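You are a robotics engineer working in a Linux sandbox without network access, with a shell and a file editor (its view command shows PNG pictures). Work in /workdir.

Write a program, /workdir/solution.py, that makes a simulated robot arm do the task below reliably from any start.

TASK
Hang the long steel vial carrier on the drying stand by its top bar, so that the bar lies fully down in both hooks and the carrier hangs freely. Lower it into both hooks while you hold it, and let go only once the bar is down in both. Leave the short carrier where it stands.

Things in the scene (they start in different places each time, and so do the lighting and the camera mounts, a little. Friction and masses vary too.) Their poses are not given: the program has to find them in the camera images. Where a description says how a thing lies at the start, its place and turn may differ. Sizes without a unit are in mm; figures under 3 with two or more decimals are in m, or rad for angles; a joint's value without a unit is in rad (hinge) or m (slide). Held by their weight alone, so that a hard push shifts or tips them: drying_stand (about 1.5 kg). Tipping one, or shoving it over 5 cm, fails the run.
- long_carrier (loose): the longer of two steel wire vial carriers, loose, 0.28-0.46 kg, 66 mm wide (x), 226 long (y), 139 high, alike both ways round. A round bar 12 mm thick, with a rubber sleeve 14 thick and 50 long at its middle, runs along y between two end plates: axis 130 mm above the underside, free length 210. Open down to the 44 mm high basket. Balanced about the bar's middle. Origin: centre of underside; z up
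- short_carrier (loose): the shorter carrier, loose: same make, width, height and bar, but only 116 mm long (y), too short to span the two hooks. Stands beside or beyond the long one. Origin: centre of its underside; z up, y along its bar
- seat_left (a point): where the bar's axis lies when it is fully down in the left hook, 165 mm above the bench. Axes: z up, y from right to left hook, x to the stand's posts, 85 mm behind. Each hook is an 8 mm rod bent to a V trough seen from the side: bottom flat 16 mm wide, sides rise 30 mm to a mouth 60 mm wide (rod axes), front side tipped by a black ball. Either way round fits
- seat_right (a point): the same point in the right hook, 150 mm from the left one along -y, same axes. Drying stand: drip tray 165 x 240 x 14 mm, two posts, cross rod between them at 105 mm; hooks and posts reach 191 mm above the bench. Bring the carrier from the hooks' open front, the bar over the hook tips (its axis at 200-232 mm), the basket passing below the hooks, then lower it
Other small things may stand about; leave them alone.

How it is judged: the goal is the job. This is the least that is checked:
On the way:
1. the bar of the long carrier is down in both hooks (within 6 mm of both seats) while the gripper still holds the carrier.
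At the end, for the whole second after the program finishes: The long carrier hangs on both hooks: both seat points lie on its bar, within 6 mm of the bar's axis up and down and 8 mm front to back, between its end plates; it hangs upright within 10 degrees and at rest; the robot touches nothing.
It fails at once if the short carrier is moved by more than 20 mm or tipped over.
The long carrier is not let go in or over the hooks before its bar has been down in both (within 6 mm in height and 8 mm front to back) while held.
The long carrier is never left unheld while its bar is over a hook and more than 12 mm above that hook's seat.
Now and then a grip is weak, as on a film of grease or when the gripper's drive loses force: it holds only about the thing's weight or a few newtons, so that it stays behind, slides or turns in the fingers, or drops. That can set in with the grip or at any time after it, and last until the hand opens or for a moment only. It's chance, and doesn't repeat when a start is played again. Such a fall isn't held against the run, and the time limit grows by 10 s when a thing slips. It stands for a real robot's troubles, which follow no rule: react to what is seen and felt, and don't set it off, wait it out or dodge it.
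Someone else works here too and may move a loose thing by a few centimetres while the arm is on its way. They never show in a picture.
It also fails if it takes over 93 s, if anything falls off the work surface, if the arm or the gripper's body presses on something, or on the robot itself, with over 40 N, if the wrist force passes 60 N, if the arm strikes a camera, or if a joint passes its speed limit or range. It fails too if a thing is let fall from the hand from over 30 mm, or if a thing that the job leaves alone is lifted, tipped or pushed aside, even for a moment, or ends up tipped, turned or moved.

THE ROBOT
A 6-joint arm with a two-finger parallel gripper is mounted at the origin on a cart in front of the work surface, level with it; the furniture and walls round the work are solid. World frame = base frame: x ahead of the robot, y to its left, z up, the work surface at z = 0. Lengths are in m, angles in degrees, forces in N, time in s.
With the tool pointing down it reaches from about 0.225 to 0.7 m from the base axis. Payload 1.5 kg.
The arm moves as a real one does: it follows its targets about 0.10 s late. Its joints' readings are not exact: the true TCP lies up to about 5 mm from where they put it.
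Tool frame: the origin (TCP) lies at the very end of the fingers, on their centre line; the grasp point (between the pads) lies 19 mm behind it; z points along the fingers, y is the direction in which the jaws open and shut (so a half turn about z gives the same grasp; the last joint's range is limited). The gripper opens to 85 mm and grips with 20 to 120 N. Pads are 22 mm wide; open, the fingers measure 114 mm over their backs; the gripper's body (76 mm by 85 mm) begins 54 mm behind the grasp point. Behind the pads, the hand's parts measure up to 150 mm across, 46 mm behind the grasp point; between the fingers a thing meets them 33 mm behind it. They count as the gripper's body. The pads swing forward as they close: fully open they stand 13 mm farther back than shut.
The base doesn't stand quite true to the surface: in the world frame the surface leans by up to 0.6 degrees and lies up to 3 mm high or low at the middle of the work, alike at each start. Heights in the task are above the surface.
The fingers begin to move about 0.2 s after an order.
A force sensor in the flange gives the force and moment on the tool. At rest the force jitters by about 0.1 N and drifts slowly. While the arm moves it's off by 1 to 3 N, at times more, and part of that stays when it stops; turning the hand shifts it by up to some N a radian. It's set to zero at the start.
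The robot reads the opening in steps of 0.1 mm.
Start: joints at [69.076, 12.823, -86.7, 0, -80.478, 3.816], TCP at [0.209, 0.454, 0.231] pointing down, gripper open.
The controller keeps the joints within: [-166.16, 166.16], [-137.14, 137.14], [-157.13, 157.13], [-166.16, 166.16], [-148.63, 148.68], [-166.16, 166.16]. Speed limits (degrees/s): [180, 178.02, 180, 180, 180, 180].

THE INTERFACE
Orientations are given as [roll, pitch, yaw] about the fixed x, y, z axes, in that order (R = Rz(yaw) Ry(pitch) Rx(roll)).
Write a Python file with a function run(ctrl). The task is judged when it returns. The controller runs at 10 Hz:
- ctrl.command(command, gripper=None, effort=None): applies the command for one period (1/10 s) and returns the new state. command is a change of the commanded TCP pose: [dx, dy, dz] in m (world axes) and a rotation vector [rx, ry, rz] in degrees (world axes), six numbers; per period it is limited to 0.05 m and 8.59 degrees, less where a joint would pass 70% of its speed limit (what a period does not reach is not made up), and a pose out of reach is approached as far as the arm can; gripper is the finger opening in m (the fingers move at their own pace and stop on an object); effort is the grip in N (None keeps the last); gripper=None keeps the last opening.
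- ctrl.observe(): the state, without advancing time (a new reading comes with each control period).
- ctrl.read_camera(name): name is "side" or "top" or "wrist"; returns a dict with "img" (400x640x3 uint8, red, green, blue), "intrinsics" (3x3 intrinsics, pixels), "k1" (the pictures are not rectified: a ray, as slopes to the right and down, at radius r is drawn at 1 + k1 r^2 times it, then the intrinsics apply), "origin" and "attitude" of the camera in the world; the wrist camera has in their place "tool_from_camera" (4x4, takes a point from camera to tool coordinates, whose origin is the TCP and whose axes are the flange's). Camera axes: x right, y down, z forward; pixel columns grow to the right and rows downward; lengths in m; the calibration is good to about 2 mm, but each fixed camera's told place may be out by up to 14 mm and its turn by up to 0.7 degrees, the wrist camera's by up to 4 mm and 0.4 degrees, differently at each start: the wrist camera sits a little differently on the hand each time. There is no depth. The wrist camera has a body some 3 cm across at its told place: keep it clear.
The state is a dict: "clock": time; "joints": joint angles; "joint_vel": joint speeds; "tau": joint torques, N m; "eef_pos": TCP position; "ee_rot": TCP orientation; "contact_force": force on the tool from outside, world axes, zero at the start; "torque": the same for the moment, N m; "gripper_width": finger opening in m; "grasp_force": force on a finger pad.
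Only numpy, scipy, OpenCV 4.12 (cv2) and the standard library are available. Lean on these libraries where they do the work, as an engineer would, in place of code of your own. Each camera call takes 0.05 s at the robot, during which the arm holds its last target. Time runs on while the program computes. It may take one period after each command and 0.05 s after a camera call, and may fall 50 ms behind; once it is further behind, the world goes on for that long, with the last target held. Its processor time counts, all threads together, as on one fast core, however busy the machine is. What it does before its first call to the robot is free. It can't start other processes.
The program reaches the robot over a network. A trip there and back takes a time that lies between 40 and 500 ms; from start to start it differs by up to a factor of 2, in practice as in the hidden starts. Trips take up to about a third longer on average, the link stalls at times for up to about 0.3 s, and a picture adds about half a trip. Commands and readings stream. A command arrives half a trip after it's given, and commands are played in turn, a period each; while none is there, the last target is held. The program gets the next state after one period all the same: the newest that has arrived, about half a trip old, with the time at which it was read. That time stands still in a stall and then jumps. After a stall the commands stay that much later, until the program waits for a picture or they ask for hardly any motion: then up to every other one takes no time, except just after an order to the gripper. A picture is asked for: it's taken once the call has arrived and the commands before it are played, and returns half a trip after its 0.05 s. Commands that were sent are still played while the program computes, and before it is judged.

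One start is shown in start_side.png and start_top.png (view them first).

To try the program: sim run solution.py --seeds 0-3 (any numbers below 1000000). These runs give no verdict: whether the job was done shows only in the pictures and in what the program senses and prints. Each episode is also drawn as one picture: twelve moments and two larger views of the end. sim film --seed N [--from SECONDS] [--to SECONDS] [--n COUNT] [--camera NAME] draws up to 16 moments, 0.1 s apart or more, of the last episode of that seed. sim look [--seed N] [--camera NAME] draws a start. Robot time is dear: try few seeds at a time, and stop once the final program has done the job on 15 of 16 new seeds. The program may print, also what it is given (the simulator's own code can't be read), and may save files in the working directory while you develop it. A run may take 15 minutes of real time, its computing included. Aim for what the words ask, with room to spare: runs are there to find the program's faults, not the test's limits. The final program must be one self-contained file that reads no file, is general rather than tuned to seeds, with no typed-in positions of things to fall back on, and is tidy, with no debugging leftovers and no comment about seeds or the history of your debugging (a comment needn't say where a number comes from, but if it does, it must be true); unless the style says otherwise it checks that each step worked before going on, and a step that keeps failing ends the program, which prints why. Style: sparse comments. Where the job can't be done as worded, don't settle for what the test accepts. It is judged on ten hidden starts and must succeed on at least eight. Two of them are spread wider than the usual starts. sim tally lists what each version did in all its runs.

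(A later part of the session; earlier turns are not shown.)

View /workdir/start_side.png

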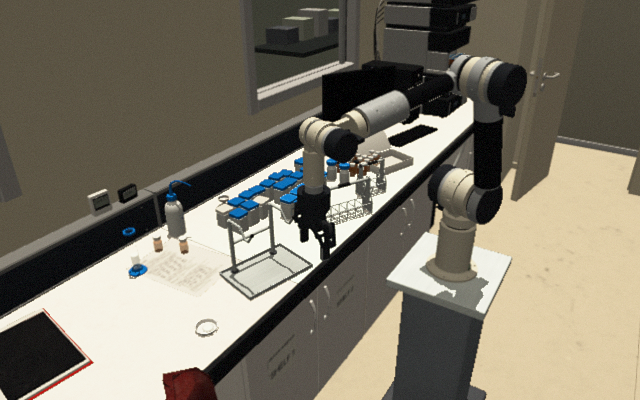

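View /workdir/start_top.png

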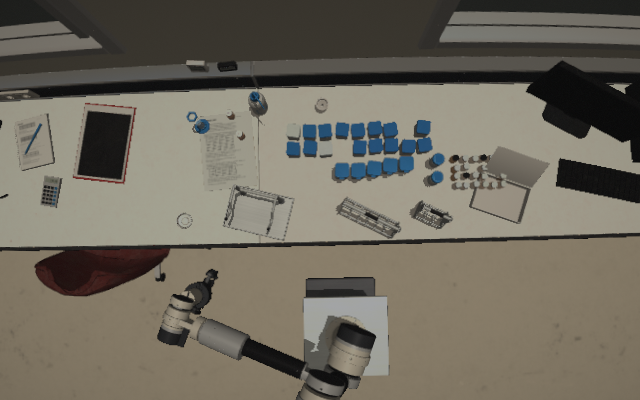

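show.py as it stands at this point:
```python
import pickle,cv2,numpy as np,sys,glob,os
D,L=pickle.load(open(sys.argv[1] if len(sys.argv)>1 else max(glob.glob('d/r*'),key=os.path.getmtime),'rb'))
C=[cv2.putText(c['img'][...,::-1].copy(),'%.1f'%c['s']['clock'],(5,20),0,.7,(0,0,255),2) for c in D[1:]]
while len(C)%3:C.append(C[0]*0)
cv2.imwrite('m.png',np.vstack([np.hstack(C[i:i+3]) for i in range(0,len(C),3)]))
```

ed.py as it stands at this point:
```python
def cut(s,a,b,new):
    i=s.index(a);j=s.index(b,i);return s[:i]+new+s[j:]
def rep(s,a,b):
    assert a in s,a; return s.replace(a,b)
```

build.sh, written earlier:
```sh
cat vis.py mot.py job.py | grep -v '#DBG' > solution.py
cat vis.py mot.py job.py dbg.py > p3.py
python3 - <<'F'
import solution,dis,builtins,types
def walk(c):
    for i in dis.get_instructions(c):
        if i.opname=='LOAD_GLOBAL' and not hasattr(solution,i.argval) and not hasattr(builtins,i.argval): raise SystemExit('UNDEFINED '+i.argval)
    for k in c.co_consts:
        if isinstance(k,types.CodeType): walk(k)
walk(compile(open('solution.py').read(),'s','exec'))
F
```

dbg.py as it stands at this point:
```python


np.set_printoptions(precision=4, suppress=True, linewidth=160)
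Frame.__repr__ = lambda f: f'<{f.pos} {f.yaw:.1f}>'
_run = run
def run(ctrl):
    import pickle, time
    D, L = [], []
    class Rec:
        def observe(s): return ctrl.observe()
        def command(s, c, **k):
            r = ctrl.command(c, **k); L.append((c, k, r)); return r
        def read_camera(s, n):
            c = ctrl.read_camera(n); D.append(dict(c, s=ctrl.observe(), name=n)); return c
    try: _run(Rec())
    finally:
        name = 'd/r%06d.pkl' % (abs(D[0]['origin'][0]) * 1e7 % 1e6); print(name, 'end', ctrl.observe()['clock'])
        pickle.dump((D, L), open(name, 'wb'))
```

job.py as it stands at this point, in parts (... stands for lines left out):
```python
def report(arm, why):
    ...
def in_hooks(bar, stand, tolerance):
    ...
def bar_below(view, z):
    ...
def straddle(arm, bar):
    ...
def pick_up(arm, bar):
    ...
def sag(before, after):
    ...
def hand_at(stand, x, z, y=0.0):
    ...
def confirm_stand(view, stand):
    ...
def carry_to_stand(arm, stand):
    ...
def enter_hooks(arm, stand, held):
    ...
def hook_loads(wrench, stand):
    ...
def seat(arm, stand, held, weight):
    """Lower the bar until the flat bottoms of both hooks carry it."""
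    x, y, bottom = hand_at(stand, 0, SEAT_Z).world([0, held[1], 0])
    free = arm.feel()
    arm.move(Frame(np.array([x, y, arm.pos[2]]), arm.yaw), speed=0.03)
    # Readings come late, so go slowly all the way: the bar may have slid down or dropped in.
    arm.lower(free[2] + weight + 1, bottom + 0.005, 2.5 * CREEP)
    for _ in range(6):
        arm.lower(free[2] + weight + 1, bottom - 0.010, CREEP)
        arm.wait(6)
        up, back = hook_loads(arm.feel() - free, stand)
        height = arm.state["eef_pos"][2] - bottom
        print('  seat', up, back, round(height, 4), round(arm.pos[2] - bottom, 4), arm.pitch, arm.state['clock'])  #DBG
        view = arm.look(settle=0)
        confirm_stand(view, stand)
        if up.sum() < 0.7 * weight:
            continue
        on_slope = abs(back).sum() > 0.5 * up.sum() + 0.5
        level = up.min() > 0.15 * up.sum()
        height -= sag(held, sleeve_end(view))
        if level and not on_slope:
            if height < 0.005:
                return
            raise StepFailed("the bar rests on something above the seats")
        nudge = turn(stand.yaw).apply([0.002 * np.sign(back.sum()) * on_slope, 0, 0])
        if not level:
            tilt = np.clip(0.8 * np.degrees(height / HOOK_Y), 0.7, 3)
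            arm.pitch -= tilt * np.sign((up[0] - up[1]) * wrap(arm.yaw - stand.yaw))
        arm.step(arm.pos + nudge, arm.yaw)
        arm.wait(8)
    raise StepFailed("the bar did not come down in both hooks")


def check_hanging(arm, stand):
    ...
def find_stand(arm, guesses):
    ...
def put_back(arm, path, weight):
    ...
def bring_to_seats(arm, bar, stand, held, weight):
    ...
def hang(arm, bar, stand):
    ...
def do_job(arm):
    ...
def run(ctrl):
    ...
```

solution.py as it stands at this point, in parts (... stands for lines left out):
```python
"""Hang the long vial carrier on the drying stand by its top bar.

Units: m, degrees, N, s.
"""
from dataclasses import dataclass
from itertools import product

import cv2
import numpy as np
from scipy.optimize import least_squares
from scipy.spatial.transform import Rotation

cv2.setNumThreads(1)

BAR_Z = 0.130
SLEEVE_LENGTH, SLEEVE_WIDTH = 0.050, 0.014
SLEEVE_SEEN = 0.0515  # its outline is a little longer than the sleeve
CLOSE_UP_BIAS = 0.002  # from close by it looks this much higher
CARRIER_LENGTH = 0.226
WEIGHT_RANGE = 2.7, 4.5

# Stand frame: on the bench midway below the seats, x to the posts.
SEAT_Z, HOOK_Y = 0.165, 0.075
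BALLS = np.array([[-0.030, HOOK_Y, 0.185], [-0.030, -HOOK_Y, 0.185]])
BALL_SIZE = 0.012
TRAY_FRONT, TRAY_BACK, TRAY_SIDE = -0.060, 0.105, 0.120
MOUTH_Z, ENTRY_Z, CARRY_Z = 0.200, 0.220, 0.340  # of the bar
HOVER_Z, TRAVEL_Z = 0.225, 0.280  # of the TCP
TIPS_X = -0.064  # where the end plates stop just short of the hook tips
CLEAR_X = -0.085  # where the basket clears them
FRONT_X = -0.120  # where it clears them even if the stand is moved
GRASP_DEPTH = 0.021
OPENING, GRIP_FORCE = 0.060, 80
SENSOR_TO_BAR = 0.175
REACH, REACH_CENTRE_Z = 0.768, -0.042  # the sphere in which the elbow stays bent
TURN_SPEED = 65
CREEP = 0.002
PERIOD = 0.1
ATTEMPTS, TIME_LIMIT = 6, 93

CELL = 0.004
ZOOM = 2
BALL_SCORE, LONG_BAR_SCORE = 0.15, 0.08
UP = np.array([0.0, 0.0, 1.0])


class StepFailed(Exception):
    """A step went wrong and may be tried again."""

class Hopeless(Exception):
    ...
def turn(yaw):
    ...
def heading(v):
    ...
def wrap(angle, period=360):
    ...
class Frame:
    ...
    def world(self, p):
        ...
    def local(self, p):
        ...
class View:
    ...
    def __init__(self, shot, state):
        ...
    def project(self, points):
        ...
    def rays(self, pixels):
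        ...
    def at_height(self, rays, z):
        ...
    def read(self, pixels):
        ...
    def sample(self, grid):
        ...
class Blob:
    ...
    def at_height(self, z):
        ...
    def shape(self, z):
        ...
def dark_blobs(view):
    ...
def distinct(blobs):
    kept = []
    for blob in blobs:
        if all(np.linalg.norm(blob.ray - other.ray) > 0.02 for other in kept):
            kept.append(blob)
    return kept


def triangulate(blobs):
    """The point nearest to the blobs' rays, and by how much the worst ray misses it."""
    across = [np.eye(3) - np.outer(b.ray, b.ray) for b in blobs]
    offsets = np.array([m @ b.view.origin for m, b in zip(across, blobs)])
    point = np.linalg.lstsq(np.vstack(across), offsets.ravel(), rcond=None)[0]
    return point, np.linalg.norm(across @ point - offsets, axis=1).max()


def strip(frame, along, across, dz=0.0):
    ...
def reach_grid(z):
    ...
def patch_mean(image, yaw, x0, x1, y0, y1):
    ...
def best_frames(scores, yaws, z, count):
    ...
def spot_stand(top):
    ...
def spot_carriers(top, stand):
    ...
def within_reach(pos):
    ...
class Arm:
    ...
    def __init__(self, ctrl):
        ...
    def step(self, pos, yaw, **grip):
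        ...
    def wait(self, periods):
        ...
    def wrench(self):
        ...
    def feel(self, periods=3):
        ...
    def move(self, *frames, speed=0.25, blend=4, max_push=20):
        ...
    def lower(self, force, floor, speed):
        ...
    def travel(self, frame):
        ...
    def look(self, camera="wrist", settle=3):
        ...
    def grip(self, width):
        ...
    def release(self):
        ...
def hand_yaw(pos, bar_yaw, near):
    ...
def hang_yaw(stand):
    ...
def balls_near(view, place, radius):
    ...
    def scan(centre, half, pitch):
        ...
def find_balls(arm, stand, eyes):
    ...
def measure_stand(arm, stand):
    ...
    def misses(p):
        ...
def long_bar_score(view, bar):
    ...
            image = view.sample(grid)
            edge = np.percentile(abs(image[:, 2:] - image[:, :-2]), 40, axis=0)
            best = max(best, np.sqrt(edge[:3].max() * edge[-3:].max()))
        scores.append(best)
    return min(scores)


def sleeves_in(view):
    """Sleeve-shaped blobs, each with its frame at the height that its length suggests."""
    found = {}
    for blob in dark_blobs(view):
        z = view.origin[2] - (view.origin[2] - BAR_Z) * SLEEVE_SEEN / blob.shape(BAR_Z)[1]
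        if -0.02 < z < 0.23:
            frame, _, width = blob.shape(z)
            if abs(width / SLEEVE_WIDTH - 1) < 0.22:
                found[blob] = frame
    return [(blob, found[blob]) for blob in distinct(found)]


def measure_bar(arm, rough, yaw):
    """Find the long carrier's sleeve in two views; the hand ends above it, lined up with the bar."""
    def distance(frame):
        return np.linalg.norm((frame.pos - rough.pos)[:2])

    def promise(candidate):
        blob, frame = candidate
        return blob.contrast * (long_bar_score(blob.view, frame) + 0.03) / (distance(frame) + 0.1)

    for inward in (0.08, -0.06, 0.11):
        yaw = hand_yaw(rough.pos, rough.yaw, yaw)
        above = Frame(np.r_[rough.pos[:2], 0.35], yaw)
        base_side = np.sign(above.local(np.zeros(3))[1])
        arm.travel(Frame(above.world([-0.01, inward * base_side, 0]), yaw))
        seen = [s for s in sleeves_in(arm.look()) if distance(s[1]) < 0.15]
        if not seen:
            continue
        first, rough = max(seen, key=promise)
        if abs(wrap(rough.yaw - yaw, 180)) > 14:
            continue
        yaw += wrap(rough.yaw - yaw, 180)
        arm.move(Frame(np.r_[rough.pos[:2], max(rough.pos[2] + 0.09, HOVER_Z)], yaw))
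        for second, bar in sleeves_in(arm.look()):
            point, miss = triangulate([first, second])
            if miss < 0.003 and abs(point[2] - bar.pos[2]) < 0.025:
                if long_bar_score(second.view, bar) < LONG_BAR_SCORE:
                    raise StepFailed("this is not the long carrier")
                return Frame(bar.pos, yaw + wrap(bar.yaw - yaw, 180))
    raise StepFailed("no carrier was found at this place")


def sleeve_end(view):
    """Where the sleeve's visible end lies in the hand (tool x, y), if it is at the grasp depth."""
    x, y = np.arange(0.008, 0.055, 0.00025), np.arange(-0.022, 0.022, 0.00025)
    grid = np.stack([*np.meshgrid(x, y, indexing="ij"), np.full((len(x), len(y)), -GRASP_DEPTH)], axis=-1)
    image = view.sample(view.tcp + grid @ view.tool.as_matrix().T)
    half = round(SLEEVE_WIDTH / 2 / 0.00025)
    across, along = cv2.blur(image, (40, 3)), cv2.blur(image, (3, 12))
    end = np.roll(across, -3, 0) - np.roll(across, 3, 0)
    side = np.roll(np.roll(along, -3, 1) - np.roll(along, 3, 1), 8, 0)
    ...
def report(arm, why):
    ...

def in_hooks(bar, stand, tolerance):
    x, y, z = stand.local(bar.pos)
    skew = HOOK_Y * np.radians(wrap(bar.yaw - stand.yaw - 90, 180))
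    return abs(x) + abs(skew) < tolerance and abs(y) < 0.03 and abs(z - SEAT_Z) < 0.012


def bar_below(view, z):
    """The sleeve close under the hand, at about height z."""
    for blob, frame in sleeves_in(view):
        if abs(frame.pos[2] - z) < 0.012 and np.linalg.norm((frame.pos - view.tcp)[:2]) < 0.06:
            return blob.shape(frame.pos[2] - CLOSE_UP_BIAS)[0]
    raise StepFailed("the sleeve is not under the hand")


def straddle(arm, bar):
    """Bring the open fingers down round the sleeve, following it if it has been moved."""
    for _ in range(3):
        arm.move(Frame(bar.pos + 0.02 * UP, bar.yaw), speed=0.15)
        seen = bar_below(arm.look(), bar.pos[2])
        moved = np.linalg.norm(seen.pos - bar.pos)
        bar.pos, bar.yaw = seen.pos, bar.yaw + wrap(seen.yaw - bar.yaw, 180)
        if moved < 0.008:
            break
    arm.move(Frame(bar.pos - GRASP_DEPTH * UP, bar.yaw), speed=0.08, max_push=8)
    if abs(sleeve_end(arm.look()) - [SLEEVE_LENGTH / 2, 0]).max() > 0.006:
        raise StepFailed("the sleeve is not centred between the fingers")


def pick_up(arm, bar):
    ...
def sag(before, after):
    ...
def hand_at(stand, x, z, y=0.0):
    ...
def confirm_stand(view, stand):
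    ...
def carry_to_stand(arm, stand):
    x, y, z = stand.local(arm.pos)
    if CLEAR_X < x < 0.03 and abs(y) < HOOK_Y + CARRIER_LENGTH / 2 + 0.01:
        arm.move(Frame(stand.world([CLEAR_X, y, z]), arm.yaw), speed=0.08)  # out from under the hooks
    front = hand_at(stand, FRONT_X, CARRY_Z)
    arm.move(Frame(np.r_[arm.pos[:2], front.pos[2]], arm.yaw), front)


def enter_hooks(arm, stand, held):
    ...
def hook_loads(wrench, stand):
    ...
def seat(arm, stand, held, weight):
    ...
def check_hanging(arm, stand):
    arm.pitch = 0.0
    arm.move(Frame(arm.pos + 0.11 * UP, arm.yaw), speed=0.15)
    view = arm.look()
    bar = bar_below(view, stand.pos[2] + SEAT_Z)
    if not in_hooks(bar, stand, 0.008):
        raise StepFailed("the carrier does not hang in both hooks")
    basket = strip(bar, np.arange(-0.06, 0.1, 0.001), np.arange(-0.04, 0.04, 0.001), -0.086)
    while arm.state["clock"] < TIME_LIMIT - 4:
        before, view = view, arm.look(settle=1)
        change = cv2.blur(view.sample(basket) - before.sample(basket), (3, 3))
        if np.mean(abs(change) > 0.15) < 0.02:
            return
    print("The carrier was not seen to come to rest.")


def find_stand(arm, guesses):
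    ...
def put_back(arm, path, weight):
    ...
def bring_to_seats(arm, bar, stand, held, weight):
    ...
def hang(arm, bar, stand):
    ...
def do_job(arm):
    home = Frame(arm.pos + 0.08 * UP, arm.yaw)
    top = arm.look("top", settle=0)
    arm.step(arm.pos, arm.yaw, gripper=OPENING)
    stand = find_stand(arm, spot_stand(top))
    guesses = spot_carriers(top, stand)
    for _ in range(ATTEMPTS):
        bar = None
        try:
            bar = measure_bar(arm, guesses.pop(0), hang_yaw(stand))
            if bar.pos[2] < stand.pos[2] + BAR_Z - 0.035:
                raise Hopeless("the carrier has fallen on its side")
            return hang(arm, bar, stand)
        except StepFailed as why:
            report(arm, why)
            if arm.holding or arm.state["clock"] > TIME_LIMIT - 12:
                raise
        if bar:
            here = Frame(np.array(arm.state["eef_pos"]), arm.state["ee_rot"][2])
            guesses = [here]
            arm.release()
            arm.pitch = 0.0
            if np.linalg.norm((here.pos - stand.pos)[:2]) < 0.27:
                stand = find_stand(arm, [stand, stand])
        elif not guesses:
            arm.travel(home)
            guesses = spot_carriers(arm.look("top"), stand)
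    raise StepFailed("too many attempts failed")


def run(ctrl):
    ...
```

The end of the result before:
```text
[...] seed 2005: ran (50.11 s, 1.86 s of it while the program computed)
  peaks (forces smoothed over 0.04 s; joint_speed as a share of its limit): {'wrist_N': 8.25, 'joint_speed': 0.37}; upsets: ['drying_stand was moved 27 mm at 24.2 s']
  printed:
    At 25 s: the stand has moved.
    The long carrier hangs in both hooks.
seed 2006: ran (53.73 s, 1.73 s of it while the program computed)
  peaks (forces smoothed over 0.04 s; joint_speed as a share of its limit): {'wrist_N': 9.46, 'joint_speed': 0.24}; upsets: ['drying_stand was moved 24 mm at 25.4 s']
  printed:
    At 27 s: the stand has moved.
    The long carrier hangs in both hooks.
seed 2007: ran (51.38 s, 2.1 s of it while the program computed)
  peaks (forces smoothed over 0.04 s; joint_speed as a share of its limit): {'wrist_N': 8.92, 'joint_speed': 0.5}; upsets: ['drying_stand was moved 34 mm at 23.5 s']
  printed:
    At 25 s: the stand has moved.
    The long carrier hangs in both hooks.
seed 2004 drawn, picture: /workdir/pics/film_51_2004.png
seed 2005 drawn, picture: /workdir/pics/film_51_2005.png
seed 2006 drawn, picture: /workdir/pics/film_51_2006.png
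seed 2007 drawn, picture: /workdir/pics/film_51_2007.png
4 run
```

```bash
cd /workdir; sed "s/name=n)); return c/name=n))\n            if ctrl.observe()['clock']>18: raise Hopeless('test end')\n            return c/" p3.py > i_short.py; sim run i_short.py --seeds 2000; python3 show.py
```

View /workdir/m.png

```text
seed 2000: ran (21.68 s, 1.73 s of it while the program computed)
  peaks (forces smoothed over 0.04 s; joint_speed as a share of its limit): {'wrist_N': 1.82, 'joint_speed': 0.48}
  printed:
      pairs [[0.56, 0.46], [0.56, 0.26]]
    stand <[ 0.4774  0.3887 -0.0034] 10.4> 0.0 [0.56, 0.46]
      pairs [[0.66, 0.41]]
    stand <[ 0.4774  0.389  -0.0029] 10.4> 0.5 [0.66, 0.41]
      stereo [array([0.4346, 0.4576, 0.1809]), array([0.4618, 0.3093, 0.181 ])]
    sleeves [(0.199, 0.33, <[ 0.4684 -0.108   0.1242] 78.3>)]
    sleeves [(0.208, 0.11, <[ 0.461  -0.1137  0.1035] 79.3>)]
    sleeves [(0.249, 0.19, <[ 0.4711 -0.1102  0.1141] 78.1>)]
    Giving up: test end.
    d/r587933.pkl end 20.1583
seed 2000 drawn, picture: /workdir/pics/film_52_2000.png
1 run
```

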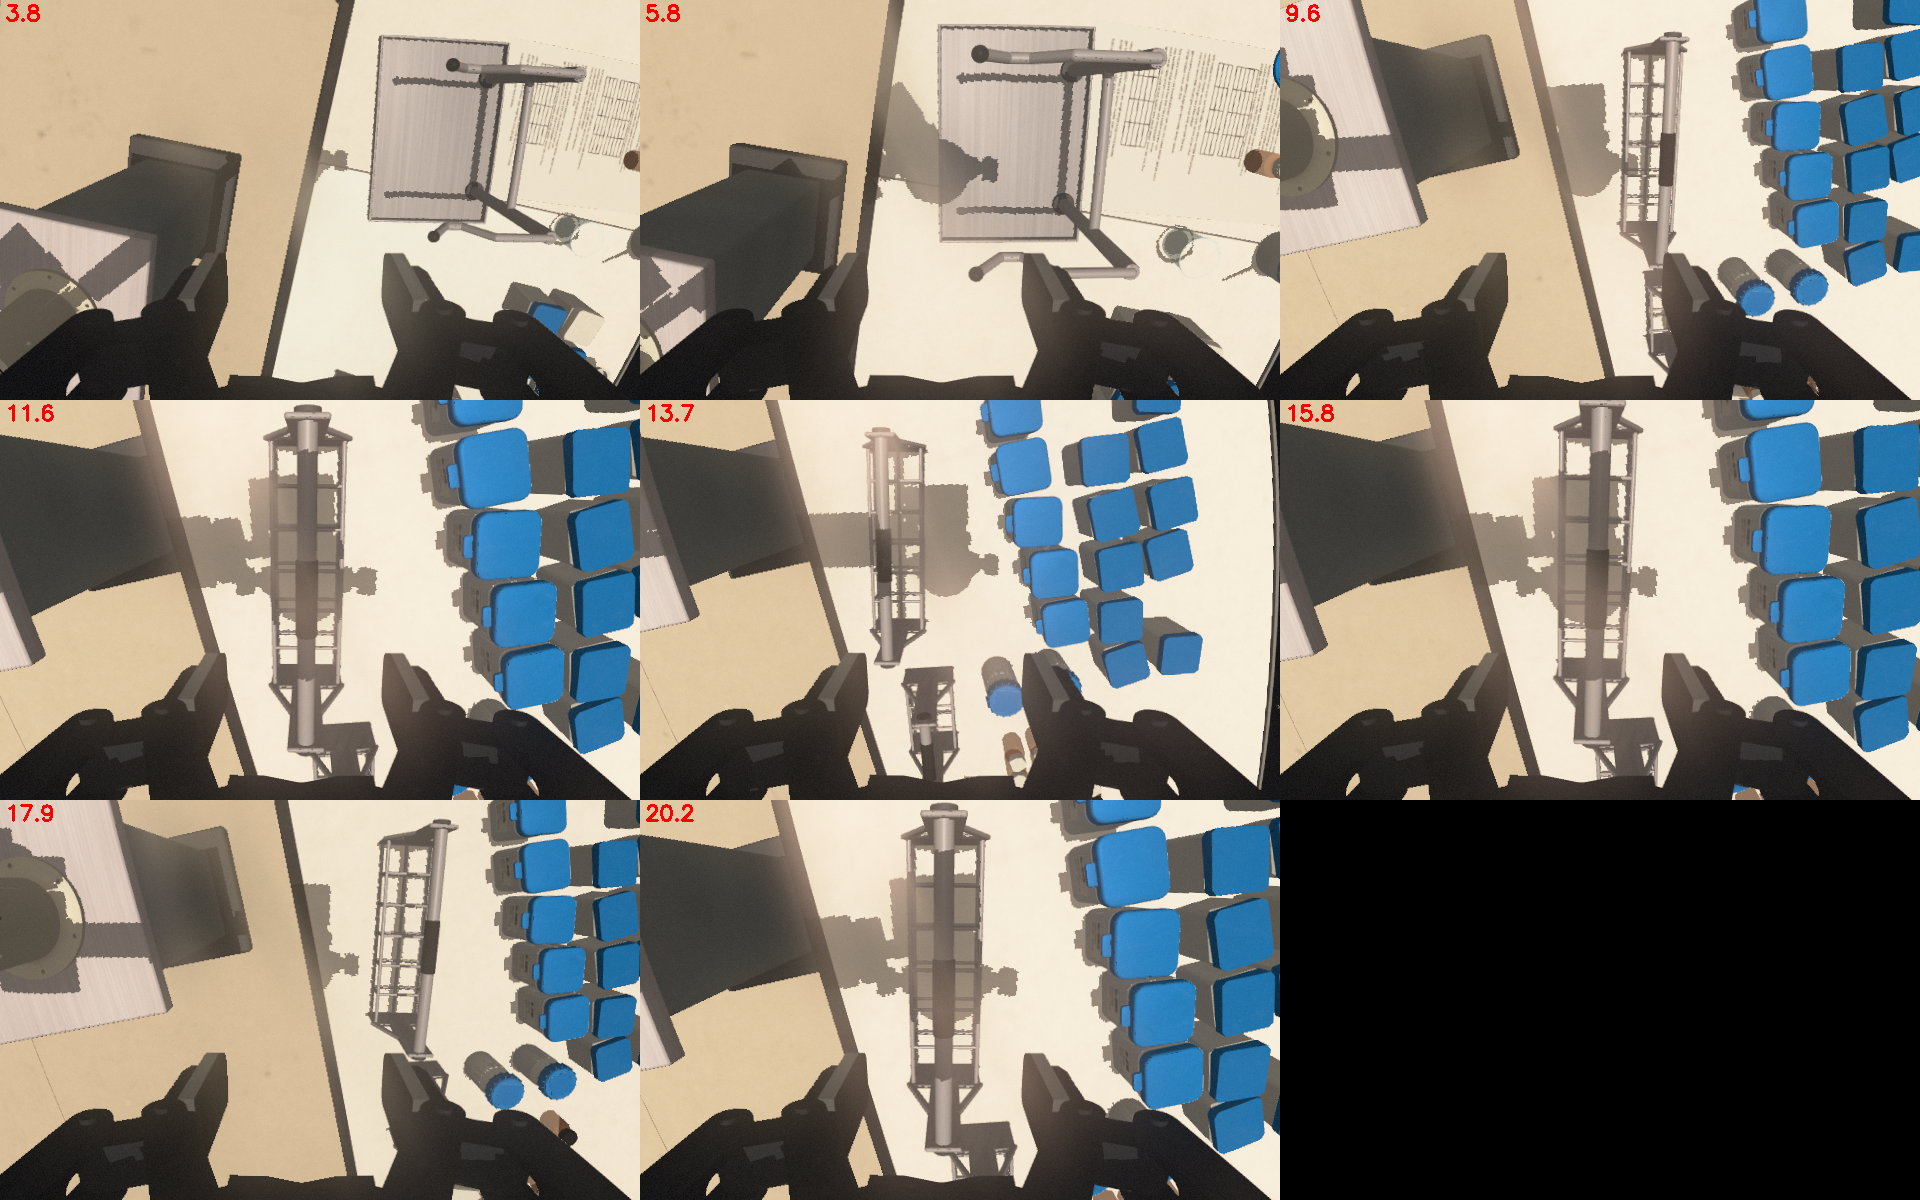

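```bash
cd /workdir; cp solution.py old.py; python3 - <<'E'
from ed import *
s=open('vis.py').read()
s=cut(s,'def triangulate','def strip','')
s=cut(s,'SLEEVE_SEEN =','CARRIER_LENGTH','')
s=rep(s,'BALL_SCORE, LONG_BAR_SCORE = 0.15, 0.08','BALL_SCORE, SLEEVE_SCORE, LONG_BAR_SCORE = 0.15, 0.7, 0.05')
open('vis.py','w').write(s)
s=open('mot.py').read()
s=cut(s,'def sleeves_in','def measure_bar','''def sleeve_blobs(view):
    """Frames on sleeve-shaped blobs, each at the height that its length suggests."""
    found = {}
    for blob in dark_blobs(view):
        z = view.origin[2] - (view.origin[2] - BAR_Z) * SLEEVE_LENGTH / blob.shape(BAR_Z)[1]
        if -0.02 < z < 0.23:
            frame, _, width = blob.shape(z)
            if abs(width / SLEEVE_WIDTH - 1) < 0.22:
                found[blob] = frame
    return [found[blob] for blob in distinct(found)]


def outline_steps(view, centres, axis, start=-0.022):
    """Brightness steps out of the sleeve's two sides and two ends, for each supposed centre.

    The steps are compressed, so that a faint true edge beats a strong edge of the wrong shape.
    """
    middle = centres.mean(axis=0)
    side = np.cross(axis, view.origin - middle)
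    side /= np.linalg.norm(side)
    radius, half = SLEEVE_WIDTH / 2, SLEEVE_LENGTH / 2
    along = np.outer(np.linspace(start, half - 0.002, 8), axis)
    angles = np.radians(np.linspace(35, 145, 8))
    arc = 0.95 * radius * (np.outer(np.cos(angles), side) + np.outer(np.sin(angles), np.cross(side, axis)))
    points = np.vstack([along + radius * side, along - radius * side, arc + half * axis, arc - half * axis])
    outward = np.repeat([side, -side, axis, -axis], 8, axis=0)
    outward = view.project(middle + points + 0.001 * outward) - view.project(middle + points)
    outward *= 1.2 / (np.linalg.norm(outward, axis=1, keepdims=True) + 1e-9)
    pixels = view.project(centres[:, None] + points)
    steps = sum(k * np.exp(view.read(pixels + k * d * outward)) for k in (1, -1) for d in (0.5, 1.2))
    return np.arcsinh(steps / 6).reshape(-1, 4, 8).mean(axis=2)


def lattice(view, centre, across, pitch, depths):
    """Points on a level square round centre, repeated at several depths along the line of sight."""
    ticks = np.arange(-across, across + pitch / 2, pitch)
    rays = strip(Frame(centre, 0), ticks, ticks).reshape(-1, 3) - view.origin
    return np.vstack([view.at_height(rays, centre[2] + dz) for dz in depths])


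def fit_sleeve(view, bar, across):
    """Fit the sleeve's outline near a guess. Returns the step at its weakest edge, and its frame."""
    pixel = (view.origin[2] - bar.pos[2]) / view.K[0, 0]
    for half, pitch, rise, skew in ((across, 1.5 * pixel, 0.012, 6), (2 * pixel, pixel / 2, 0.008, 2),
                                    (pixel, pixel / 4, 0.003, 0.6)):
        centres, fits = lattice(view, bar.pos, half, pitch, np.linspace(-rise, rise, 5)), []
        for yaw in bar.yaw + np.linspace(-skew, skew, 5):
            steps = outline_steps(view, centres, turn(yaw).apply([1, 0, 0]))
            score = steps.mean(axis=1) + steps.min(axis=1)
            best = score.argmax()
            fits.append((score[best], steps[best].min(), Frame(centres[best], yaw)))
        _, weakest, bar = max(fits, key=lambda fit: fit[0])
    return weakest, bar


def sleeves_near(view, guess, distance, across):
    """Fitted sleeves, from blobs within distance of the guess or else from the guess itself."""
    blobs = [f for f in sleeve_blobs(view) if np.linalg.norm((f.pos - guess.pos)[:2]) < distance]
    fits = [fit_sleeve(view, frame, 0.005) for frame in blobs[:3]]
    if not any(score > 2 * SLEEVE_SCORE for score, _ in fits):
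        fits.append(fit_sleeve(view, guess, across))
    print('  fits', [(round(float(s), 2), f, round(float(long_bar_score(view, f)), 2)) for s, f in fits])  #DBG
    return [fit for fit in fits if fit[0] > SLEEVE_SCORE]


def bar_below(view, guess):
    """The sleeve close under the hand."""
    fits = sleeves_near(view, guess, 0.05, 0.012)
    if not fits:
        raise StepFailed("the sleeve is not under the hand")
    _, bar = max(fits, key=lambda fit: fit[0])
    return Frame(bar.pos, guess.yaw + wrap(bar.yaw - guess.yaw, 180))


''')
s=s[:s.index('def measure_bar')]+'''def measure_bar(arm, rough, yaw):
    """Find the long carrier's sleeve; the hand ends above it, lined up with the bar."""
    for inward in (0.08, -0.06):
        yaw = hand_yaw(rough.pos, rough.yaw, yaw)
        above = Frame(np.r_[rough.pos[:2], 0.35], yaw)
        base_side = np.sign(above.local(np.zeros(3))[1])
        arm.travel(Frame(above.world([-0.01, inward * base_side, 0]), yaw))
        view = arm.look()
        fits = sleeves_near(view, rough, 0.15, 0.035)
        if not fits:
            continue
        _, bar = max(fits, key=lambda fit: fit[0] ** 2 * (long_bar_score(view, fit[1]) + 0.03))
        bar.yaw = yaw = hand_yaw(bar.pos, bar.yaw, yaw)
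        arm.move(Frame(np.r_[bar.pos[:2], max(bar.pos[2] + 0.09, HOVER_Z)], yaw))
        view = arm.look()
        with suppress(StepFailed):
            bar = bar_below(view, bar)
            if long_bar_score(view, bar) > LONG_BAR_SCORE:
                return bar
    raise StepFailed("the long carrier was not found at this place")


def sleeve_end(view):
    """Where the sleeve's near end appears in the hand (tool x, y), taken to be at the grasp depth."""
    grasp, axis = view.tcp + view.tool.apply([0, 0, -GRASP_DEPTH]), view.tool.apply([1, 0, 0])
    centres = lattice(view, grasp + 0.003 * axis, 0.011, 0.0003, [0.002, -0.004, -0.011, -0.018])
    ends = centres + SLEEVE_LENGTH / 2 * axis
    steps = outline_steps(view, centres, axis, start=0.013)[:, :3]
    best = (steps.mean(axis=1) + steps.min(axis=1) + steps[:, 2]).argmax()
    end = view.tool.inv().apply(view.at_height(ends[best] - view.origin, grasp[2]) - view.tcp)[:2]
    print('  sleeve end', end, steps[best])  #DBG
    if steps[best].mean() < SLEEVE_SCORE:
        raise StepFailed("the sleeve is not between the fingers")
    return end
'''
open('mot.py','w').write(s)
s=open('job.py').read()
s=cut(s,'def bar_below','def straddle','')
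s=rep(s,'bar_below(arm.look(), bar.pos[2])','bar_below(arm.look(), bar)')
s=rep(s,'seen.pos, bar.yaw + wrap(seen.yaw - bar.yaw, 180)','seen.pos, seen.yaw')
s=rep(s,'bar_below(view, stand.pos[2] + SEAT_Z)','bar_below(view, Frame(stand.pos + SEAT_Z * UP, arm.yaw))')
s=rep(s,'Frame(np.array(arm.state["eef_pos"]), ','Frame(np.r_[arm.state["eef_pos"][:2], BAR_Z], ')
open('job.py','w').write(s)
E
sed -i 's/^from dataclasses/from contextlib import suppress\nfrom dataclasses/' vis.py; sh build.sh; cat > t3.py <<'E'
import old,pickle,glob,time,sys
from solution import *
np.set_printoptions(precision=1,suppress=True,linewidth=200)
rng=np.random.default_rng(0)
def haze(d):
    h=cv2.GaussianBlur(rng.normal(size=(400,640)),(0,0),22);h=np.clip(.12+.05*h/h.std(),0,1)[...,None]
    return dict(d,img=np.clip(255*((d['img']/255)**2.2+h)**(1/2.2)+rng.normal(size=d['img'].shape)*1.5,0,255).astype('u1'))
for f in sorted(glob.glob('d/r*')):
    D,L=pickle.load(open(f,'rb'));print(f)
    for i in (3,4,5) if '587933' not in f else range(3,9):
        d=D[i];v=View(d,d['s']);o=old.sleeves_in(v)
        o=[x for _,x in o if np.linalg.norm((x.pos-v.tcp)[:2])<.13]
        ref=o[0] if o and '587933' not in f else Frame(np.array([.468,-.109,.128]),78)
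        g=Frame(np.r_[ref.pos[:2]+rng.uniform(-1,1,2)*(.02 if i==3 else .005),.128],ref.yaw+rng.uniform(-4,4));out=[]
        for dd in (d,haze(d)):
            v=View(dd,d['s']);t=time.process_time();F=sleeves_near(v,g,.15 if i==3 else .05,.035 if i==3 else .012);t=time.process_time()-t
            if F: s,b=max(F,key=lambda x:x[0]);out.append(f'{s:.1f} n{len(F)} {1e3*(b.pos-ref.pos)} z{b.pos[2]*1e3:.1f} {wrap(b.yaw-ref.yaw,180):.1f} L{long_bar_score(v,b):.2f} {t:.1f}s')
            else: out.append('NONE')
        print('  ',i,' | '.join(out))
    E=[]
    for d in D[6:]:
        if d['s']['gripper_width']<.016:
            v=View(d,d['s']);o=old.sleeve_end(v);E.append(np.r_[sleeve_end(v)-o,sleeve_end(View(haze(d),d['s']))-o]*1e3)
    if E: print('   end',np.min(E,0),np.max(E,0))
E
python3 t3.py
```

```text
d/r017527.pkl
   3 4.3 n1 [-0.9  2.2  7.8] z130.3 -0.6 L0.30 0.2s | 3.8 n2 [-0.5  2.   7.8] z130.3 0.9 L0.24 0.2s
   4 3.9 n1 [1.  1.6 2.4] z130.4 -0.4 L0.47 0.2s | 2.9 n1 [0.8 1.5 1.5] z129.5 -0.7 L0.26 0.1s
   5 3.8 n1 [ 0.7  1.5 -1.3] z129.4 0.0 L0.22 0.2s | 3.1 n1 [ 0.7  1.3 -1.7] z129.0 0.3 L0.03 0.2s
   end [ 2.2 -0.2  2.2 -0.2] [ 2.3 -0.1  2.3 -0.1]
d/r495446.pkl
   3 3.5 n1 [-0.4 -2.2  5.1] z133.2 -0.3 L0.24 0.1s | 2.9 n1 [-0.1 -2.   4.8] z132.9 -0.9 L0.10 0.1s
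   4 4.0 n1 [ 1.6 -2.1  3.5] z130.4 -0.0 L0.41 0.1s | 3.5 n1 [ 1.6 -2.1  3.6] z130.5 0.0 L0.25 0.2s
   5 3.9 n1 [ 1.4 -1.8  0.5] z129.9 -0.6 L0.09 0.2s | 3.5 n1 [ 1.6 -1.9  1.1] z130.5 -0.0 L0.01 0.4s
   end [ 2.2 -0.4  2.2 -0.1] [2.4 0.1 2.4 0.2]
d/r564054.pkl
   3 3.8 n1 [ 0.3 -4.5 12. ] z128.1 0.0 L0.32 0.1s | 3.5 n2 [ 0.2 -4.8 13.4] z129.5 -0.1 L0.25 0.7s
   4 3.8 n1 [ 1.6 -1.7  2.6] z127.8 0.7 L0.24 0.2s | 3.0 n1 [ 1.7 -1.7  2.8] z128.0 0.9 L0.13 0.2s
   5 3.7 n1 [ 1.7 -1.7  0.3] z128.6 0.0 L0.16 0.2s | 2.9 n1 [ 1.5 -1.5 -0.2] z128.0 -0.2 L0.03 0.4s
   end [ 1.8 -0.2  1.8 -0.2] [2.2 0.1 2.2 0.1]
d/r587933.pkl
   3 3.8 n1 [-0.6  3.1  2.4] z130.4 0.6 L0.20 0.1s | 3.5 n1 [-0.4  3.2  2.1] z130.1 0.2 L0.14 0.1s
   4 2.3 n1 [0.  3.7 3.5] z131.5 -0.5 L0.30 0.2s | 1.9 n1 [-0.   4.1  5. ] z133.0 -1.1 L0.19 0.2s
   5 3.1 n1 [-0.2  1.9  2.8] z130.8 1.6 L0.16 0.1s | 3.0 n1 [-0.3  2.   2. ] z130.0 0.3 L0.12 0.1s
   6 2.4 n1 [0.  3.5 3.5] z131.5 0.3 L0.32 0.2s | 2.0 n1 [-0.1  3.5  3.5] z131.5 0.3 L0.23 0.2s
   7 3.0 n1 [ 0.8  1.1 -4.3] z123.7 -0.9 L0.26 0.1s | 2.5 n1 [-0.   1.9 -1.5] z126.5 -1.0 L0.17 0.1s
   8 2.3 n1 [0.7 2.6 4. ] z132.0 -0.1 L0.32 0.2s | 2.0 n1 [0.7 2.6 4. ] z132.0 -0.5 L0.17 0.2s
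d/r595805.pkl
   3 3.7 n1 [1.7 2.9 8.4] z126.3 1.3 L0.27 0.1s | 3.3 n1 [1.7 2.9 8.2] z126.0 1.2 L0.17 0.1s
   4 3.4 n1 [1.9 1.  3.5] z129.5 -0.0 L0.33 0.1s | 3.1 n1 [1.9 1.  3.3] z129.3 0.4 L0.14 0.1s
   5 3.0 n1 [2.1 1.  0.1] z129.8 0.0 L0.11 0.1s | 1.4 n1 [11.6  5.8 17. ] z146.7 0.6 L0.07 0.2s
   end [ 2.1 -0.2  2.1 -0.2] [2.6 0.  2.6 0. ]
d/r597693.pkl
   3 4.3 n1 [-0.6  1.2  4.7] z129.0 0.3 L0.32 0.2s | 3.8 n1 [-0.8  1.4  5.6] z129.9 0.1 L0.23 0.1s
   4 3.9 n1 [0.1 1.7 0.9] z130.2 -0.6 L0.35 0.2s | 3.3 n1 [0.1 1.8 1.4] z130.7 -0.5 L0.27 0.1s
   5 3.9 n1 [0.2 2.2 0.2] z131.2 0.0 L0.18 0.2s | 3.3 n1 [ 0.1  2.1 -0.2] z130.8 -0.5 L0.18 0.2s
   end [ 1.6  0.   1.6 -0. ] [2.3 0.4 2.4 0.4]
d/r637481.pkl
   3 3.9 n1 [-0.   3.1  7.9] z128.1 1.3 L0.27 0.1s | 3.6 n1 [-0.1  3.4  8.9] z129.1 1.3 L0.19 0.1s
   4 3.5 n1 [1.3 1.8 0.9] z129.9 0.3 L0.30 0.2s | 3.1 n1 [1.2 1.6 0.3] z129.3 0.2 L0.22 0.1s
   5 3.3 n1 [1.4 1.9 0.2] z130.7 0.3 L0.14 0.2s | 2.8 n1 [1.4 1.9 0. ] z130.5 0.3 L0.02 0.4s
   end [ 2.  -0.2  2.  -0.2] [2.4 0.  2.4 0. ]
d/r641075.pkl
   3 4.1 n2 [0.2 2.6 6.3] z128.8 0.0 L0.24 0.2s | 3.9 n2 [0.2 2.7 6.9] z129.4 -0.3 L0.19 0.2s
   4 4.1 n1 [1.5 1.8 2.4] z131.9 0.0 L0.24 0.2s | 3.5 n1 [1.5 1.9 2.6] z132.1 0.1 L0.19 0.1s
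   5 3.7 n1 [ 1.1  1.3 -1.3] z130.7 -0.0 L0.15 0.2s | 2.7 n1 [ 1.5  1.6 -0.5] z131.5 0.7 L0.04 0.2s
   end [ 2.2 -0.2  2.2 -0.2] [2.4 0.2 2.4 0.2]
d/r668208.pkl
   3 3.6 n1 [-1.2  2.8  9.4] z129.5 -0.4 L0.25 0.2s | 2.9 n1 [-1.4  3.  11. ] z131.1 -0.1 L0.19 0.1s
   4 4.2 n1 [0.7 1.9 2.3] z134.9 0.6 L0.25 0.2s | 3.8 n1 [0.7 2.  2.7] z135.2 0.6 L0.17 0.1s
   5 4.1 n1 [0.9 1.9 0.2] z134.3 0.3 L0.09 0.2s | 3.5 n1 [ 0.8  1.7 -0.6] z133.5 0.3 L0.03 0.1s
   end [ 2.1 -0.1  2.1 -0.1] [2.3 0.  2.3 0. ]
d/r743123.pkl
   3 4.2 n1 [1.2 1.6 4.8] z125.3 0.4 L0.33 0.2s | 3.6 n1 [1.5 2.2 7.1] z127.5 0.7 L0.21 0.1s
   4 3.7 n1 [1.6 0.8 2.5] z130.0 0.6 L0.47 0.2s | 2.9 n1 [1.6 0.8 2. ] z129.5 0.5 L0.27 0.2s
   5 3.7 n2 [ 1.5  0.6 -1.3] z128.1 0.3 L0.26 0.2s | 2.6 n1 [1.8 0.7 0. ] z129.5 -0.1 L0.03 0.3s
   end [ 2.  -0.3  2.2 -0.3] [2.3 0.2 2.5 0.2]
d/r757996.pkl
   3 4.0 n1 [-0.2  1.8  4.9] z125.3 0.3 L0.22 0.1s | 3.6 n1 [-0.4  2.3  7.4] z127.9 1.8 L0.13 0.1s
   4 4.1 n1 [0.7 1.6 1. ] z126.9 0.3 L0.20 0.1s | 3.6 n1 [1.1 2.2 3.6] z129.5 0.3 L0.13 0.1s
   5 4.0 n1 [1.1 1.9 0.2] z128.1 0.0 L0.08 0.1s | 3.3 n1 [ 1.   1.8 -0.3] z127.6 0.1 L0.03 0.1s
   end [ 2.2 -0.7  2.2 -0.7] [3.  0.2 3.  0.2]
d/r778454.pkl
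   3 4.3 n1 [-0.2  1.7  4.8] z128.1 -0.4 L0.33 0.1s | 3.8 n1 [-0.2  1.7  5.2] z128.5 -0.7 L0.23 0.1s
   4 3.8 n1 [0.8 1.3 0.9] z130.1 0.0 L0.50 0.2s | 3.2 n1 [0.8 1.5 1.7] z130.8 -0.0 L0.34 0.1s
   5 3.7 n1 [1.  2.  0.2] z130.5 0.0 L0.17 0.2s | 3.0 n1 [0.9 2.  0.2] z130.5 -0.1 L0.04 0.3s
   end [ 2.  -0.2  2.  -0.1] [2.3 0.3 2.4 0.2]
d/r794722.pkl
   3 3.6 n1 [-0.1  2.   4.9] z124.6 0.4 L0.20 0.1s | 2.4 n1 [-0.   2.3  5.7] z125.5 -2.0 L0.07 0.5s
   4 3.7 n1 [1.5 2.3 2.6] z126.9 0.6 L0.32 0.1s | 2.7 n1 [1.8 2.5 3.7] z128.0 0.8 L0.12 0.2s
   5 3.5 n1 [ 0.8  1.4 -1.3] z126.2 -0.3 L0.19 0.2s | 2.4 n1 [1.3 2.1 0.5] z128.0 0.1 L0.07 0.3s
   end [ 2.  -0.1  2.  -0.2] [2.3 0.3 2.3 0.3]
d/r795445.pkl
   3 3.8 n1 [-0.  -2.1  3.2] z129.1 -0.6 L0.31 0.1s | 2.9 n1 [-0.8 -3.5  8.3] z134.2 -0.0 L0.09 0.1s
   4 3.5 n2 [ 0.3 -2.3  2.4] z131.9 1.0 L0.40 0.2s | 2.9 n1 [ 0.4 -2.4  3.1] z132.5 1.0 L0.22 0.2s
   5 3.4 n1 [ 0.4 -2.4  0.2] z132.6 -0.3 L0.22 0.2s | 2.5 n1 [ 0.4 -2.3  0.1] z132.5 -0.2 L0.03 0.4s
   end [ 1.9  0.   1.9 -0. ] [2.4 0.3 2.5 0.2]
d/r817334.pkl
   3 4.2 n1 [-2.3  0.7  6.9] z124.4 -1.3 L0.33 0.2s | 3.7 n1 [-2.3  1.   7.6] z125.0 -1.7 L0.15 0.8s
   4 3.9 n1 [-1.   2.   2.5] z127.9 -0.6 L0.36 0.2s | 3.1 n1 [-1.   2.3  3.8] z129.2 -0.6 L0.22 0.1s
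   5 3.7 n1 [-0.9  1.4 -1.4] z127.3 -0.0 L0.24 0.2s | 2.7 n1 [-1.   1.7 -0.6] z128.0 0.0 L0.02 0.4s
   end [ 2.1 -0.2  2.  -0.3] [2.4 0.  2.4 0. ]
d/r834671.pkl
   3 4.1 n1 [-2.   1.   8.4] z128.6 -0.3 L0.43 0.1s | 3.5 n1 [-2.1  1.   8. ] z128.2 -0.5 L0.23 0.1s
   4 4.0 n1 [-1.   1.4  1. ] z129.5 -0.3 L0.61 0.1s | 3.4 n1 [-1.   1.4  1.5] z130.0 -0.3 L0.25 0.1s
   5 3.6 n1 [-0.8  1.3 -1.4] z129.4 -0.0 L0.28 0.2s | 2.7 n1 [-0.8  1.4 -1.3] z129.5 0.1 L0.06 0.4s
   end [ 2.  -0.2  2.1 -0.2] [2.3 0.1 2.3 0.1]
d/r872169.pkl
   3 3.7 n1 [-1.2  1.1  6.2] z130.5 0.7 L0.43 0.1s | 2.9 n1 [-1.2  1.3  6.4] z130.6 0.6 L0.21 0.1s
   4 3.5 n1 [-0.1  1.4  0.9] z130.6 0.3 L0.58 0.2s | 2.6 n2 [0.  1.7 2.1] z131.8 0.5 L0.27 0.2s
   5 3.6 n2 [ 0.   1.5 -1.2] z130.2 -0.0 L0.18 0.2s | 2.4 n1 [-0.   1.6 -0.9] z130.5 -0.1 L0.03 0.3s
   end [ 2.2  0.   2.2 -0.2] [2.3 0.1 2.3 0.1]
d/r891673.pkl
   3 4.1 n1 [-0.2  2.1  4.7] z131.6 0.3 L0.41 0.1s | 3.5 n1 [-0.6  2.9  7. ] z134.0 0.1 L0.22 0.5s
   4 4.2 n1 [0.9 1.6 0.9] z132.7 0.0 L0.48 0.1s | 3.7 n1 [0.8 1.8 1.5] z133.3 0.3 L0.30 0.1s
   5 4.2 n1 [1.  1.9 0.2] z133.8 0.0 L0.31 0.1s | 3.6 n1 [ 0.8  1.7 -0.7] z133.0 -0.4 L0.07 0.1s
   end [ 2.1 -0.   2.1  0. ] [2.2 0.2 2.4 0.1]
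d/r913317.pkl
   3 3.9 n1 [-1.6  1.4  4.8] z127.4 -0.6 L0.20 0.1s | 3.5 n1 [-2.   1.5  6.2] z128.8 -0.7 L0.14 0.1s
   4 4.0 n1 [-0.2  2.6  2.4] z131.6 0.0 L0.26 0.1s | 3.7 n1 [-0.3  2.6  2.3] z131.5 0.2 L0.21 0.1s
   5 3.8 n1 [-0.3  2.4  0.2] z131.8 0.0 L0.06 0.1s | 3.3 n1 [-0.3  2.2 -0. ] z131.5 -0.1 L0.07 0.3s
   end [ 1.9 -0.3  1.9 -0.3] [2.4 0.1 2.4 0.1]
```

```bash
cd /workdir; cat > t4.py <<'E'
import pickle,glob
from solution import *
rng=np.random.default_rng(1);A=[]
for f in sorted(glob.glob('d/r*')):
    D,L=pickle.load(open(f,'rb'));v=View(D[3],D[3]['s']);w=View(D[4],D[4]['s'])
    for k in range(10):
        o=turn(D[4]['s']['ee_rot'][2]).apply([rng.uniform(-.03,.09),rng.choice([-1,1])*rng.uniform(.06,.15),0])
        s,b=fit_sleeve(v,Frame(np.r_[(w.tcp+o)[:2],.13],rng.uniform(0,180)),.035)
        s2,c=fit_sleeve(w,b,.012);A.append((s,s2,long_bar_score(w,c),np.linalg.norm(b.pos-c.pos)))
A=np.array(A);print(np.percentile(A,[50,90,99,100],axis=0).round(3));print(A[(A[:,0]>.7)&(A[:,1]>.7)].round(3))
E
python3 t4.py
```

```text
[[1.022 0.648 0.005 0.015]
 [1.585 1.211 0.025 0.023]
 [2.102 1.722 0.12  0.03 ]
 [2.345 1.807 0.156 0.031]]
[[8.370e-01 7.510e-01 5.000e-03 1.000e-02]
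 [1.346e+00 7.720e-01 2.000e-03 2.500e-02]
 [8.280e-01 7.470e-01 5.000e-03 1.000e-02]
 [2.345e+00 1.232e+00 2.000e-03 1.600e-02]
 [1.306e+00 1.065e+00 3.000e-03 2.300e-02]
 [1.019e+00 1.001e+00 2.000e-03 1.800e-02]
 [1.315e+00 1.060e+00 2.000e-03 2.000e-03]
 [1.409e+00 1.018e+00 2.000e-03 1.500e-02]
 [1.703e+00 9.810e-01 5.800e-02 1.400e-02]
 [1.252e+00 1.014e+00 6.000e-03 1.000e-02]
 [9.340e-01 8.620e-01 1.400e-02 1.200e-02]
 [1.035e+00 1.026e+00 2.200e-02 1.200e-02]
 [9.580e-01 8.780e-01 7.000e-03 1.500e-02]
 [1.120e+00 9.660e-01 2.000e-03 1.000e-02]
 [1.190e+00 9.780e-01 3.000e-03 6.000e-03]
 [1.147e+00 1.035e+00 2.700e-02 1.800e-02]
 [1.176e+00 8.790e-01 7.000e-03 1.400e-02]
 [1.413e+00 1.184e+00 2.000e-03 1.000e-02]
 [9.350e-01 8.840e-01 1.200e-02 3.000e-03]
 [7.700e-01 7.340e-01 9.000e-03 2.900e-02]
 [9.060e-01 7.050e-01 3.100e-02 1.100e-02]
 [1.894e+00 7.380e-01 3.800e-02 1.900e-02]
 [1.208e+00 1.129e+00 2.000e-03 1.500e-02]
 [2.093e+00 1.025e+00 3.000e-03 3.000e-02]
 [1.120e+00 8.130e-01 3.000e-03 2.000e-02]
 [1.108e+00 1.343e+00 2.000e-03 3.100e-02]
 [1.514e+00 1.731e+00 2.000e-03 1.100e-02]
 [1.217e+00 8.940e-01 2.300e-02 7.000e-03]
 [9.850e-01 7.210e-01 3.000e-03 1.100e-02]
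 [1.048e+00 7.370e-01 7.000e-03 1.100e-02]
 [1.291e+00 1.314e+00 1.600e-02 1.500e-02]
 [1.878e+00 1.445e+00 8.000e-03 2.100e-02]
 [1.625e+00 1.330e+00 2.000e-03 1.400e-02]
 [1.674e+00 1.016e+00 3.000e-03 1.100e-02]
 [1.498e+00 1.445e+00 5.000e-03 7.000e-03]
 [1.587e+00 1.721e+00 3.600e-02 8.000e-03]
 [9.540e-01 1.017e+00 3.000e-03 2.800e-02]
 [1.656e+00 1.030e+00 2.000e-03 1.800e-02]
 [1.168e+00 1.272e+00 2.000e-03 1.700e-02]
 [1.068e+00 1.152e+00 2.000e-03 2.100e-02]
 [1.178e+00 8.850e-01 1.400e-02 1.800e-02]
 [1.217e+00 1.238e+00 1.000e-02 1.400e-02]
 [1.674e+00 7.110e-01 1.200e-02 1.500e-02]
 [1.020e+00 8.230e-01 1.100e-02 1.500e-02]
 [1.357e+00 1.171e+00 3.400e-02 1.700e-02]
 [1.737e+00 1.229e+00 4.000e-03 4.000e-03]
 [9.090e-01 8.130e-01 3.000e-03 1.100e-02]
 [2.174e+00 1.492e+00 6.000e-03 1.300e-02]
 [9.570e-01 1.167e+00 4.000e-03 2.900e-02]
 [1.763e+00 7.480e-01 4.000e-03 1.200e-02]
 [1.097e+00 1.211e+00 6.000e-03 1.200e-02]
 [7.100e-01 8.290e-01 9.000e-03 9.000e-03]
 [7.750e-01 9.640e-01 4.000e-03 1.100e-02]
 [1.087e+00 1.214e+00 2.000e-03 1.700e-02]
 [1.106e+00 1.352e+00 4.000e-03 1.900e-02]
 [1.138e+00 8.060e-01 3.000e-03 1.200e-02]
 [1.040e+00 7.010e-01 8.900e-02 1.400e-02]
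 [8.640e-01 7.370e-01 0.000e+00 5.000e-03]
 [1.585e+00 1.081e+00 1.100e-02 8.000e-03]
 [1.127e+00 1.005e+00 3.000e-03 2.800e-02]
 [1.012e+00 9.840e-01 2.200e-02 9.000e-03]
 [1.003e+00 1.166e+00 1.000e-02 1.600e-02]
 [8.790e-01 8.430e-01 1.560e-01 1.400e-02]
 [1.350e+00 9.310e-01 2.000e-03 1.000e-02]
 [1.608e+00 1.482e+00 3.000e-03 5.000e-03]
 [1.459e+00 7.270e-01 1.400e-02 2.000e-02]
 [1.107e+00 1.221e+00 3.000e-03 2.300e-02]
 [1.025e+00 1.211e+00 3.000e-03 1.800e-02]
 [1.298e+00 8.670e-01 3.000e-03 2.900e-02]
 [1.450e+00 1.014e+00 2.500e-02 1.500e-02]
 [9.030e-01 1.075e+00 4.000e-03 1.000e-02]
 [1.496e+00 1.161e+00 3.000e-03 5.000e-03]
 [1.019e+00 1.053e+00 3.000e-03 1.800e-02]
 [7.830e-01 1.181e+00 1.300e-02 1.800e-02]
 [1.509e+00 7.270e-01 1.200e-02 1.900e-02]
 [1.121e+00 1.807e+00 4.000e-03 1.100e-02]
 [1.519e+00 7.120e-01 1.500e-02 1.900e-02]
 [1.180e+00 1.077e+00 8.000e-03 9.000e-03]
 [1.463e+00 1.003e+00 8.000e-03 2.500e-02]
 [1.261e+00 9.930e-01 1.000e-02 2.000e-03]
 [7.430e-01 9.750e-01 4.000e-03 8.000e-03]
 [1.137e+00 1.129e+00 7.000e-03 8.000e-03]
 [9.350e-01 1.023e+00 5.500e-02 1.000e-02]
 [1.229e+00 7.080e-01 7.000e-03 1.800e-02]
 [1.141e+00 1.014e+00 3.000e-02 1.100e-02]
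 [1.270e+00 9.440e-01 8.000e-03 1.500e-02]
 [1.938e+00 1.193e+00 4.900e-02 2.600e-02]
 [1.053e+00 1.105e+00 7.000e-03 1.900e-02]]
```

```bash
cd /workdir; sed -i 's/0.15, 0.7, 0.05/0.15, 1.5, 0.07/' vis.py; sed -i 's/score > 2 \* SLEEVE_SCORE/score > 1.7 * SLEEVE_SCORE/; s/steps\[best\].mean() < SLEEVE_SCORE:/steps[best].mean() < SLEEVE_SCORE \/ 2:/' mot.py; sed -i 's/bottom + 0.005, 2.5/bottom + 0.006, 2.5/; s/if height < 0.005:/if height < 0.006:/' job.py; sh build.sh && sim run p3.py --seeds 2000
```

```text
seed 2000: stopped at 6.20 s: the program stopped with an error, or used up its computing time (6.2 s, 0.98 s of it while the program computed)
  peaks (forces smoothed over 0.04 s; joint_speed as a share of its limit): {'wrist_N': 1.85, 'joint_speed': 0.48}
  printed:
    Traceback (most recent call last):
      File "/workdir/p3.py", line 809, in run
        try: _run(Rec())
             ~~~~^^^^^^^
      File "/workdir/p3.py", line 791, in run
        do_job(Arm(ctrl))
        ~~~~~~^^^^^^^^^^^
      File "/workdir/p3.py", line 763, in do_job
        stand = find_stand(arm, spot_stand(top))
      File "/workdir/p3.py", line 709, in find_stand
        return measure_stand(arm, guess)
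      File "/workdir/p3.py", line 417, in measure_stand
        print('  stereo', [triangulate(b)[0] for b in zip(*pairs)])  #DBG
                           ^^^^^^^^^^^
    NameError: name 'triangulate' is not defined
      pairs [[0.56, 0.48]]
    stand <[ 0.4778  0.3892 -0.0029] 10.4> 0.0 [0.56, 0.48]
      pairs [[0.62, 0.42]]
    stand <[ 0.4775  0.3893 -0.0021] 10.5> 0.18 [0.62, 0.42]
    d/r587933.pkl end 5.9667
seed 2000 drawn, picture: /workdir/pics/film_53_2000.png
1 run
```

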